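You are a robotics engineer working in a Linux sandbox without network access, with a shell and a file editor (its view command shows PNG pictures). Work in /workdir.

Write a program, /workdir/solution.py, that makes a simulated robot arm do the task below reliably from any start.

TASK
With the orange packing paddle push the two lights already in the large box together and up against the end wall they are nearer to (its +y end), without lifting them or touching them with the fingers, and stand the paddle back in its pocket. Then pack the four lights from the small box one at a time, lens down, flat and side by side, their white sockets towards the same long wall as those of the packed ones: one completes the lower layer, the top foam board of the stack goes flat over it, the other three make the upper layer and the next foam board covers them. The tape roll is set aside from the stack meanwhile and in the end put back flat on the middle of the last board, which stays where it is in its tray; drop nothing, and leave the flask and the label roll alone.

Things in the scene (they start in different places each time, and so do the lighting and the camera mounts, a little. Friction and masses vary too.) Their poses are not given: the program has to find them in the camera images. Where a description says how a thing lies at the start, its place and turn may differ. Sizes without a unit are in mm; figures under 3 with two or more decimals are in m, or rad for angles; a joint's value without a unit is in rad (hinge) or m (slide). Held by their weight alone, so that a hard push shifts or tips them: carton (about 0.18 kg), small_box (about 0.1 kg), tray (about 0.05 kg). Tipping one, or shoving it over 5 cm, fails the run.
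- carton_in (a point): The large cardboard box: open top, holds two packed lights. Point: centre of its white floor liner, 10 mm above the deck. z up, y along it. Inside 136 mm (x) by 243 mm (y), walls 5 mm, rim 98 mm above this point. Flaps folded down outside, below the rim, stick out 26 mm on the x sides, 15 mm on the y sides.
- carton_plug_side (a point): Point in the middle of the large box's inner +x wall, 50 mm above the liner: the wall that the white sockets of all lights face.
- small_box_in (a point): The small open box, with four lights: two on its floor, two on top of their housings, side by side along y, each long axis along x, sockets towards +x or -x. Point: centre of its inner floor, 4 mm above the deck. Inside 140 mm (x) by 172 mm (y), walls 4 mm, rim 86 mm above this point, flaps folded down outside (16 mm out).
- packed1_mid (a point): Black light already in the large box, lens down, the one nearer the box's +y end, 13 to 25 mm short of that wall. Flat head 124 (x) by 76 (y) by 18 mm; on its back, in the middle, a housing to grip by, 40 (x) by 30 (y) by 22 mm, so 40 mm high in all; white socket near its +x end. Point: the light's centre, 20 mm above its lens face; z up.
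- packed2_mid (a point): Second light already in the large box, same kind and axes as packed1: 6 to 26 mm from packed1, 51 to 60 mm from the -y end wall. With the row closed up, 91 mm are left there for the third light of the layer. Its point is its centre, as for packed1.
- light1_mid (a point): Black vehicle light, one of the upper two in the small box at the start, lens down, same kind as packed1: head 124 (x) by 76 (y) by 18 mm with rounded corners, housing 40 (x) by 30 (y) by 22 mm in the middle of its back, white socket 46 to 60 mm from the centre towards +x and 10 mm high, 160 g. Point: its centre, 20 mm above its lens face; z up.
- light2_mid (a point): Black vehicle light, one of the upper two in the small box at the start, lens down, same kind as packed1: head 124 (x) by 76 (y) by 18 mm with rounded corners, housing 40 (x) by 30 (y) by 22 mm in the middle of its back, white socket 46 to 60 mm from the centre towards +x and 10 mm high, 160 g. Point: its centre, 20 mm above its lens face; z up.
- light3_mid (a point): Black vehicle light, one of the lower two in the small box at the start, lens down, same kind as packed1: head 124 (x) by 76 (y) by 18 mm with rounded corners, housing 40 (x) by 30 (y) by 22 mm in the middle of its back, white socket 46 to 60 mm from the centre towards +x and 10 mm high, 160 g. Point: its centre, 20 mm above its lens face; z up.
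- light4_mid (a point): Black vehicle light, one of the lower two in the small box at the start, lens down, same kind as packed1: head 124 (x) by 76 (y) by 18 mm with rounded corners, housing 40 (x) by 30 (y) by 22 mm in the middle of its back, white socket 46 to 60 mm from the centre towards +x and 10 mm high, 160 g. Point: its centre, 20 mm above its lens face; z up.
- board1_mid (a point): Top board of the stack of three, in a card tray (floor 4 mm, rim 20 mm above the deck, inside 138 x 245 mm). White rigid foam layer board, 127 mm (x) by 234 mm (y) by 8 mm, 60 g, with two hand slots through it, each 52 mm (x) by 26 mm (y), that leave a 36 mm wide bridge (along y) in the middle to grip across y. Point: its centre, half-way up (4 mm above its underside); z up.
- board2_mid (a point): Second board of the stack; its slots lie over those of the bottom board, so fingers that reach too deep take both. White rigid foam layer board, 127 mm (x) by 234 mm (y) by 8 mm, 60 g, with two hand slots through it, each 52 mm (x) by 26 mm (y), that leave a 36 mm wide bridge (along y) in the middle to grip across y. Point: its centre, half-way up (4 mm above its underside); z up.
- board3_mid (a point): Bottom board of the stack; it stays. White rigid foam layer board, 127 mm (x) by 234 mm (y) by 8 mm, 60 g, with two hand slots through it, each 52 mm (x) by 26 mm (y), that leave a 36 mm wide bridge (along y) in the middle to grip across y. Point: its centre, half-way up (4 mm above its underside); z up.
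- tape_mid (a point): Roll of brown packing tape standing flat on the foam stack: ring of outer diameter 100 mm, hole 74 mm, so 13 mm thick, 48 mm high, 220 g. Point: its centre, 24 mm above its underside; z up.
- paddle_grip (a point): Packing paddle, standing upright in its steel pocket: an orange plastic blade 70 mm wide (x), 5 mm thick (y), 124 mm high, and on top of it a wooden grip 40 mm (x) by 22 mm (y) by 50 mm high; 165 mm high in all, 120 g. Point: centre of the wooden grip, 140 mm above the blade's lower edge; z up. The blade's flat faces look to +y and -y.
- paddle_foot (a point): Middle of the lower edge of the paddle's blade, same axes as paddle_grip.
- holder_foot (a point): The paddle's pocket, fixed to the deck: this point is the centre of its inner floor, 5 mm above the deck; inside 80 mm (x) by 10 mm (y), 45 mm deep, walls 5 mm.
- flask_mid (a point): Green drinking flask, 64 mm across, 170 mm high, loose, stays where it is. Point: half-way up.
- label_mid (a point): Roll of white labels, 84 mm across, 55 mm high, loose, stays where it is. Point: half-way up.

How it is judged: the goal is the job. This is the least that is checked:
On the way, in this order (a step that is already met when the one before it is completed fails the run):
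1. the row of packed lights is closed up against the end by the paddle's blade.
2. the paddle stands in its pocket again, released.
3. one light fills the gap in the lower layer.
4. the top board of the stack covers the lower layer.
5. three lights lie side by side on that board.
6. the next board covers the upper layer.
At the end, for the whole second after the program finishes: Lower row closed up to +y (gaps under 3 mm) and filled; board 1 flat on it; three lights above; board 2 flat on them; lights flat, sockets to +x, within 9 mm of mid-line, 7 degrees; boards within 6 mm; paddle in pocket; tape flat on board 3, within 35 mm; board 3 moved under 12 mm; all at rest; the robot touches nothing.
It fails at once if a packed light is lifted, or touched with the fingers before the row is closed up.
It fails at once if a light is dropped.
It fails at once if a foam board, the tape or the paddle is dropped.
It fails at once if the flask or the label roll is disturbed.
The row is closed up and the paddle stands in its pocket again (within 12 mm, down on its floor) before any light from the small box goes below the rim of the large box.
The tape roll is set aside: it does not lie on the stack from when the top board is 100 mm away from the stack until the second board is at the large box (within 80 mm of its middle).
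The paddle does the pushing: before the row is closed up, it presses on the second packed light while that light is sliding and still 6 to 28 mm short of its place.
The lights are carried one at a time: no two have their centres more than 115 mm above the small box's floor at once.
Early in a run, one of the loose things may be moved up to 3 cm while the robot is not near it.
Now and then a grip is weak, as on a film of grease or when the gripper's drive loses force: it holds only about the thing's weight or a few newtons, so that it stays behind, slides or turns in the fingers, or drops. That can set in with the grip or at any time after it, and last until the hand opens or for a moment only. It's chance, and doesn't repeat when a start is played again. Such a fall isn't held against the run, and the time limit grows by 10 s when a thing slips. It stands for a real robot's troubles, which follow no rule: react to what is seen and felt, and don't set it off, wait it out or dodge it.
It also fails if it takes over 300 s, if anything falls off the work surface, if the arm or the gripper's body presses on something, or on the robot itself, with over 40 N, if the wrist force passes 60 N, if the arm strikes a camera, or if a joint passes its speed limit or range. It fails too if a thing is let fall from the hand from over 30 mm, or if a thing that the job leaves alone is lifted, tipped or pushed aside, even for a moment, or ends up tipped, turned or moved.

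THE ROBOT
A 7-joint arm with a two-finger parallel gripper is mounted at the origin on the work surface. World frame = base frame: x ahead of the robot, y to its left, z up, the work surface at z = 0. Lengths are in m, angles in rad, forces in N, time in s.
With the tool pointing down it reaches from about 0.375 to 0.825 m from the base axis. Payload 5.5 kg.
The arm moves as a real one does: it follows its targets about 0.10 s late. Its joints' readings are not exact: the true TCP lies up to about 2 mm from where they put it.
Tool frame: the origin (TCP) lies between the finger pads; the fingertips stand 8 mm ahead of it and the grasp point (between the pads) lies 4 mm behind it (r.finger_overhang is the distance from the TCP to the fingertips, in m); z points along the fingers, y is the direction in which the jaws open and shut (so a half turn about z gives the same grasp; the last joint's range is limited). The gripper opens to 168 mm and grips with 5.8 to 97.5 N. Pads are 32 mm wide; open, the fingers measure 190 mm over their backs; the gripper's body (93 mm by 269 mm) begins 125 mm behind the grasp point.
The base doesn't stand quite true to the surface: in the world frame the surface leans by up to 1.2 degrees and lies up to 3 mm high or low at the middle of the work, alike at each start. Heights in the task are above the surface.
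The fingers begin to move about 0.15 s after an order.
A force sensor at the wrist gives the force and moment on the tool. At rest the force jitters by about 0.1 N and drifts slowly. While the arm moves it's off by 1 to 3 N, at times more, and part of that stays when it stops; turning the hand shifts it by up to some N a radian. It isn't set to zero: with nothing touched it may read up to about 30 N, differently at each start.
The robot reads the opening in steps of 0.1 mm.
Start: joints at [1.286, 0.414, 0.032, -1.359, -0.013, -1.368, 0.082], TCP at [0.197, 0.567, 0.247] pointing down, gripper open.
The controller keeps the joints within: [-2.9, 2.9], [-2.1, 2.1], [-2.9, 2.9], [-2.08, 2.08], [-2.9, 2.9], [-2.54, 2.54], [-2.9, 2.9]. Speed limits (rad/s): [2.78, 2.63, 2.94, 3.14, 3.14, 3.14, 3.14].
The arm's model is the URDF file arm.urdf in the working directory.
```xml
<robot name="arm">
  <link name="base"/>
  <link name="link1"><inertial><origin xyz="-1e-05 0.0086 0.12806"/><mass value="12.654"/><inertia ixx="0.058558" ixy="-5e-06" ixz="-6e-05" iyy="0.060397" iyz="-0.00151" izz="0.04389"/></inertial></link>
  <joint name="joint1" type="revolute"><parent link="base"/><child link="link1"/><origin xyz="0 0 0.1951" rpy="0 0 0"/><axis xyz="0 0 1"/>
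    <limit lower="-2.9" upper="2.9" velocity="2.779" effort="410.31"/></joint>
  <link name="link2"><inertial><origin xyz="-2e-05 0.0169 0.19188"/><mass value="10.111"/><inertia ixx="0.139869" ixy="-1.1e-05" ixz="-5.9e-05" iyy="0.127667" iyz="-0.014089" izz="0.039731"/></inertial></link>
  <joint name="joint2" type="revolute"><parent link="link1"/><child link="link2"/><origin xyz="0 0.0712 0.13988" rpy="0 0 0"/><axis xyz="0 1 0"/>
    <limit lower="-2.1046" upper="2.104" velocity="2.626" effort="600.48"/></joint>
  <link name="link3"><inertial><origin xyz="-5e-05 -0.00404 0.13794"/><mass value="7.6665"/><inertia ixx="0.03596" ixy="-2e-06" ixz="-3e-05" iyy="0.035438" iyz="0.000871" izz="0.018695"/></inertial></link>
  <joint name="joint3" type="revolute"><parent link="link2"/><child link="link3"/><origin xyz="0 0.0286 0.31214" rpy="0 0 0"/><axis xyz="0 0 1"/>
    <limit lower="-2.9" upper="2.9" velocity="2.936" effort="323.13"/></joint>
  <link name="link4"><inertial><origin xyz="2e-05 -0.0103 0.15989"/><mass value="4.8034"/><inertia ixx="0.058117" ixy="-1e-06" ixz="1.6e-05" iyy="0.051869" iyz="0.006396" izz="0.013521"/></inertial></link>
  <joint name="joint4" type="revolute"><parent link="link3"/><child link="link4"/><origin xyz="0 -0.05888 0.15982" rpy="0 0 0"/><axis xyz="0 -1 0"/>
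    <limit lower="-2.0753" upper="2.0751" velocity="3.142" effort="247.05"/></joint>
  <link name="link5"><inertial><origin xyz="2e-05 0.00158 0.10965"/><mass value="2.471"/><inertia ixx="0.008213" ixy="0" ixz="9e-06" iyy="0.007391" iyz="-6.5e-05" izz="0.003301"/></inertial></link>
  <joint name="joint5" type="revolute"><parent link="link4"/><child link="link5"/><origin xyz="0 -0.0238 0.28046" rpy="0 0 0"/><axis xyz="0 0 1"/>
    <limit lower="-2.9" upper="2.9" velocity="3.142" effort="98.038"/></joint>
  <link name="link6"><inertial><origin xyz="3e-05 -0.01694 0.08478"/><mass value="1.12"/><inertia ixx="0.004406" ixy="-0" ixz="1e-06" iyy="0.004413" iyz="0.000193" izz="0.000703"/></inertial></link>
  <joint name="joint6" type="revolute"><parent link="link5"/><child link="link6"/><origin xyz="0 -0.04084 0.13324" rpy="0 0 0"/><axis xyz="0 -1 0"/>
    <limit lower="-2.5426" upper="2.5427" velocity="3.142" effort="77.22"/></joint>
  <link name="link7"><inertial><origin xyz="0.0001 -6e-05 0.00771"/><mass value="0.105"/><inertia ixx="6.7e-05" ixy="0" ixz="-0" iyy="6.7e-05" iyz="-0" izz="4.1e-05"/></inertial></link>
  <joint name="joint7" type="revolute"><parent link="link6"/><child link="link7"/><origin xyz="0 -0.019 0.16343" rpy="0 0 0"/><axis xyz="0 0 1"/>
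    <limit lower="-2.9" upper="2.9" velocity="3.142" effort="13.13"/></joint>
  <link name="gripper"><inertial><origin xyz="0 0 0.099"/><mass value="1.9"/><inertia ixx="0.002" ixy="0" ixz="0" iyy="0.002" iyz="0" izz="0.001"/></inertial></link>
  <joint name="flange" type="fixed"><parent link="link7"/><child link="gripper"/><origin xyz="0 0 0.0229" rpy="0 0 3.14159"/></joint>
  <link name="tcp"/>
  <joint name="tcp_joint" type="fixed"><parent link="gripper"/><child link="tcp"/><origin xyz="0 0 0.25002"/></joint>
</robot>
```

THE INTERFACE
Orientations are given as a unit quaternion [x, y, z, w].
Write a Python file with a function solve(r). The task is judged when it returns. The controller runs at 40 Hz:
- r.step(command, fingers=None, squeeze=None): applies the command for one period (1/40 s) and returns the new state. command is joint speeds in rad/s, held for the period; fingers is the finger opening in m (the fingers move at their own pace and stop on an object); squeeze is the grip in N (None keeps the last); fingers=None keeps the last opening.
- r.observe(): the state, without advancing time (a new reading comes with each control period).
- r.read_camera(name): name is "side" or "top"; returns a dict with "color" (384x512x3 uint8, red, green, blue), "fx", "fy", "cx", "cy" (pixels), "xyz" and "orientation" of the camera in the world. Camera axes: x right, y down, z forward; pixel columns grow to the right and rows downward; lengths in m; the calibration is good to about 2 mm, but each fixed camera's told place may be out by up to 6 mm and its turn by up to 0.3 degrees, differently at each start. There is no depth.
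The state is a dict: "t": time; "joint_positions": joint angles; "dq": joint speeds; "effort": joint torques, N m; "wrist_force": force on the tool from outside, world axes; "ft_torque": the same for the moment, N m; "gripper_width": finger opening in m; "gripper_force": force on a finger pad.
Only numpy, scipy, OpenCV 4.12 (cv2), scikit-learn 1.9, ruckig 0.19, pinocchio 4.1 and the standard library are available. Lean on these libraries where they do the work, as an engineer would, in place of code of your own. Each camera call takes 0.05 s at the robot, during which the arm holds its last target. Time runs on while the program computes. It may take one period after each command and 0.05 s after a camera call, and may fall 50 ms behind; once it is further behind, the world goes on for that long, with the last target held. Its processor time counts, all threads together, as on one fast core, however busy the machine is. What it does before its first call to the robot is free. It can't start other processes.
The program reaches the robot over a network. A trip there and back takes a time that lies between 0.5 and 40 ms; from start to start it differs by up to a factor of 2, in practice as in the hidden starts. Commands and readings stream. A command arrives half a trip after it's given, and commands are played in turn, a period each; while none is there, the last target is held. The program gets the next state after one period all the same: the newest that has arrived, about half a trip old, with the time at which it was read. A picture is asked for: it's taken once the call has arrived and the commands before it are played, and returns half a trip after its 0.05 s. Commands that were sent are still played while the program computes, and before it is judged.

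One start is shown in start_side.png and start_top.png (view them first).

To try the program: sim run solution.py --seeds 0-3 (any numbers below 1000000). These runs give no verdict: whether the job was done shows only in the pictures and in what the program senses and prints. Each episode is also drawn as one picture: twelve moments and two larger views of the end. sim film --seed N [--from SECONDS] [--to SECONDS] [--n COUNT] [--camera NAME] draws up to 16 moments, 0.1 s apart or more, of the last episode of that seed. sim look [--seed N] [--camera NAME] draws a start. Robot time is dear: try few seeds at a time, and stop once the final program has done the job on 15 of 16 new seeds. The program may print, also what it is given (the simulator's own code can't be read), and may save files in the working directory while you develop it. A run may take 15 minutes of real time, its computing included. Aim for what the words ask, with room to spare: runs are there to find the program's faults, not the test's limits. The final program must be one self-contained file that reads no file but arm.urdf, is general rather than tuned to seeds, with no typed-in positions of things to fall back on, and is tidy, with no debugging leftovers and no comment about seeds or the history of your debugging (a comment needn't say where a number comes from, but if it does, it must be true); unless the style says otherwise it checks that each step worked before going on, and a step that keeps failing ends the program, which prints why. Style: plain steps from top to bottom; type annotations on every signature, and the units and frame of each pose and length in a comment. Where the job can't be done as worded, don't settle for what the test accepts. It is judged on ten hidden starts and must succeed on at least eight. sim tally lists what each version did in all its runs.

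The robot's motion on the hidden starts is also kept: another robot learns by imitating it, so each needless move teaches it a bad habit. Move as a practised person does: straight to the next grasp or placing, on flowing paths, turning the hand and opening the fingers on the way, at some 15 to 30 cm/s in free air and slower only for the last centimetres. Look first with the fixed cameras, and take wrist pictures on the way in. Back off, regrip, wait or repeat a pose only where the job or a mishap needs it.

View /workdir/start_side.png

View /workdir/start_top.png

```bash
cd /workdir; ls -la; sim --help; cat arm.urdf | head -5; nproc; python -V
```

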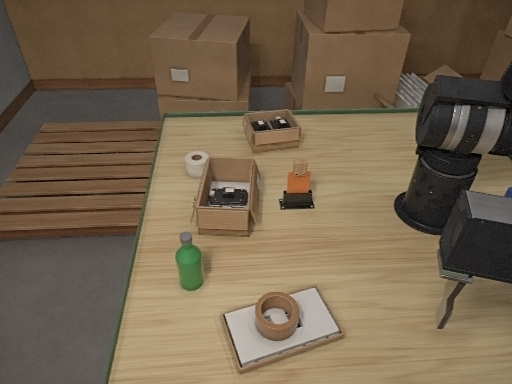

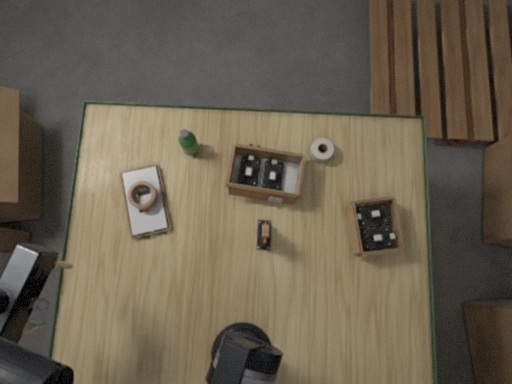

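```text
total 520
drwxr-xr-x  3 agent agent   4096 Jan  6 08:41 .
drwxr-xr-x 23 root  root    4096 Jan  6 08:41 ..
-rw-r--r--  1 agent agent   3487 Jan  1  1970 arm.urdf
drwxr-xr-x  2 agent agent   4096 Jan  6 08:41 pics
-rw-r--r--  1 agent agent 255258 Jan  1  1970 start_side.png
-rw-r--r--  1 agent agent 255942 Jan  1  1970 start_top.png
usage: sim [-h] {run,look,film,tally} ...

positional arguments:
  {run,look,film,tally}

options:
  -h, --help            show this help message and exit
<robot name="arm">
  <link name="base"/>
  <link name="link1"><inertial><origin xyz="-1e-05 0.0086 0.12806"/><mass value="12.654"/><inertia ixx="0.058558" ixy="-5e-06" ixz="-6e-05" iyy="0.060397" iyz="-0.00151" izz="0.04389"/></inertial></link>
  <joint name="joint1" type="revolute"><parent link="base"/><child link="link1"/><origin xyz="0 0 0.1951" rpy="0 0 0"/><axis xyz="0 0 1"/>
    <limit lower="-2.9" upper="2.9" velocity="2.779" effort="410.31"/></joint>
4
Python 3.13.15
```

```bash
cd /workdir; for c in run look film tally; do sim $c --help; done; ls pics; sim tally; which sim; pip list 2>/dev/null
```

```bash
cd /workdir; mkdir -p dev; python -c "
import cv2
for n,b in (('top',(100,110,420,270)),('side',(160,90,360,384))):
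    im=cv2.imread(f'start_{n}.png'); print(im.shape)
    c=im[b[1]:b[3],b[0]:b[2]]
    cv2.imwrite(f'dev/z_{n}.png',cv2.resize(c,None,fx=5 if n=='top' else 4,fy=5 if n=='top' else 4,interpolation=cv2.INTER_CUBIC))
"
```

```text
usage: sim run [-h] [--seeds SEEDS] [--film] program

positional arguments:
  program

options:
  -h, --help     show this help message and exit
  --seeds SEEDS
  --film
usage: sim look [-h] [--seed SEED] [--camera CAMERA]

options:
  -h, --help       show this help message and exit
  --seed SEED
  --camera CAMERA
usage: sim film [-h] [--seed SEED] [--from START] [--to STOP] [--n N]
                [--camera CAMERA]

options:
  -h, --help       show this help message and exit
  --seed SEED
  --from START
  --to STOP
  --n N
  --camera CAMERA
usage: sim tally [-h] [program]

positional arguments:
  program

options:
  -h, --help  show this help message and exit
no runs yet
/bin/sim
```

```text
(384, 512, 3)
(384, 512, 3)
```

View /workdir/dev/z_top.png

View /workdir/dev/z_side.png

```bash
cd /workdir; time sim look --seed 1; sim look --seed 2 --camera top; ls -la pics
```

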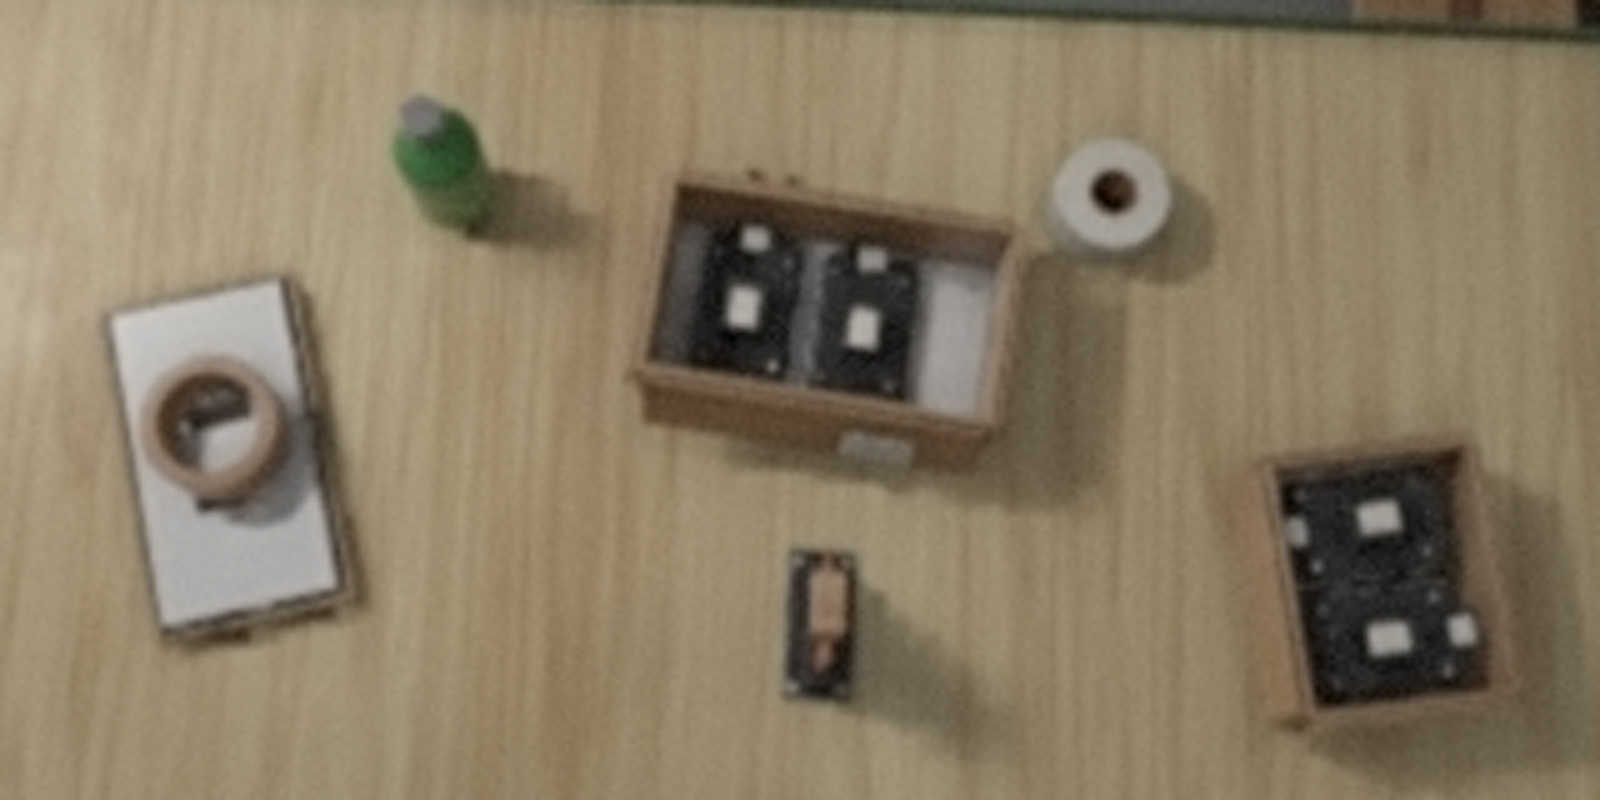

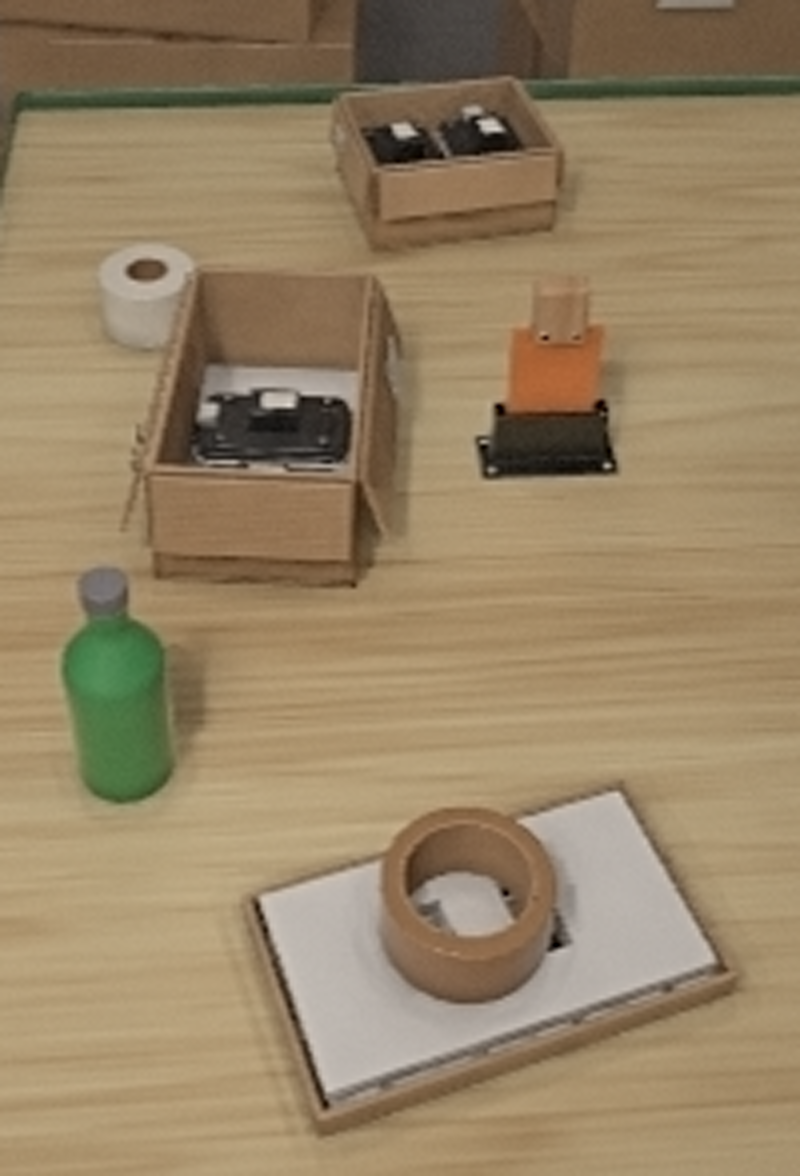

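```text
picture: /workdir/pics/look_1.png
picture: /workdir/pics/look_2.png
total 524
drwxr-xr-x 2 agent agent   4096 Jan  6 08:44 .
drwxr-xr-x 4 agent agent   4096 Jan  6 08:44 ..
-rw-r--r-- 1 agent agent 260722 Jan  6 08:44 look_1.png
-rw-r--r-- 1 agent agent 264183 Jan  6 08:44 look_2.png

real	0m1.988s
user	0m0.025s
sys	0m0.004s
```

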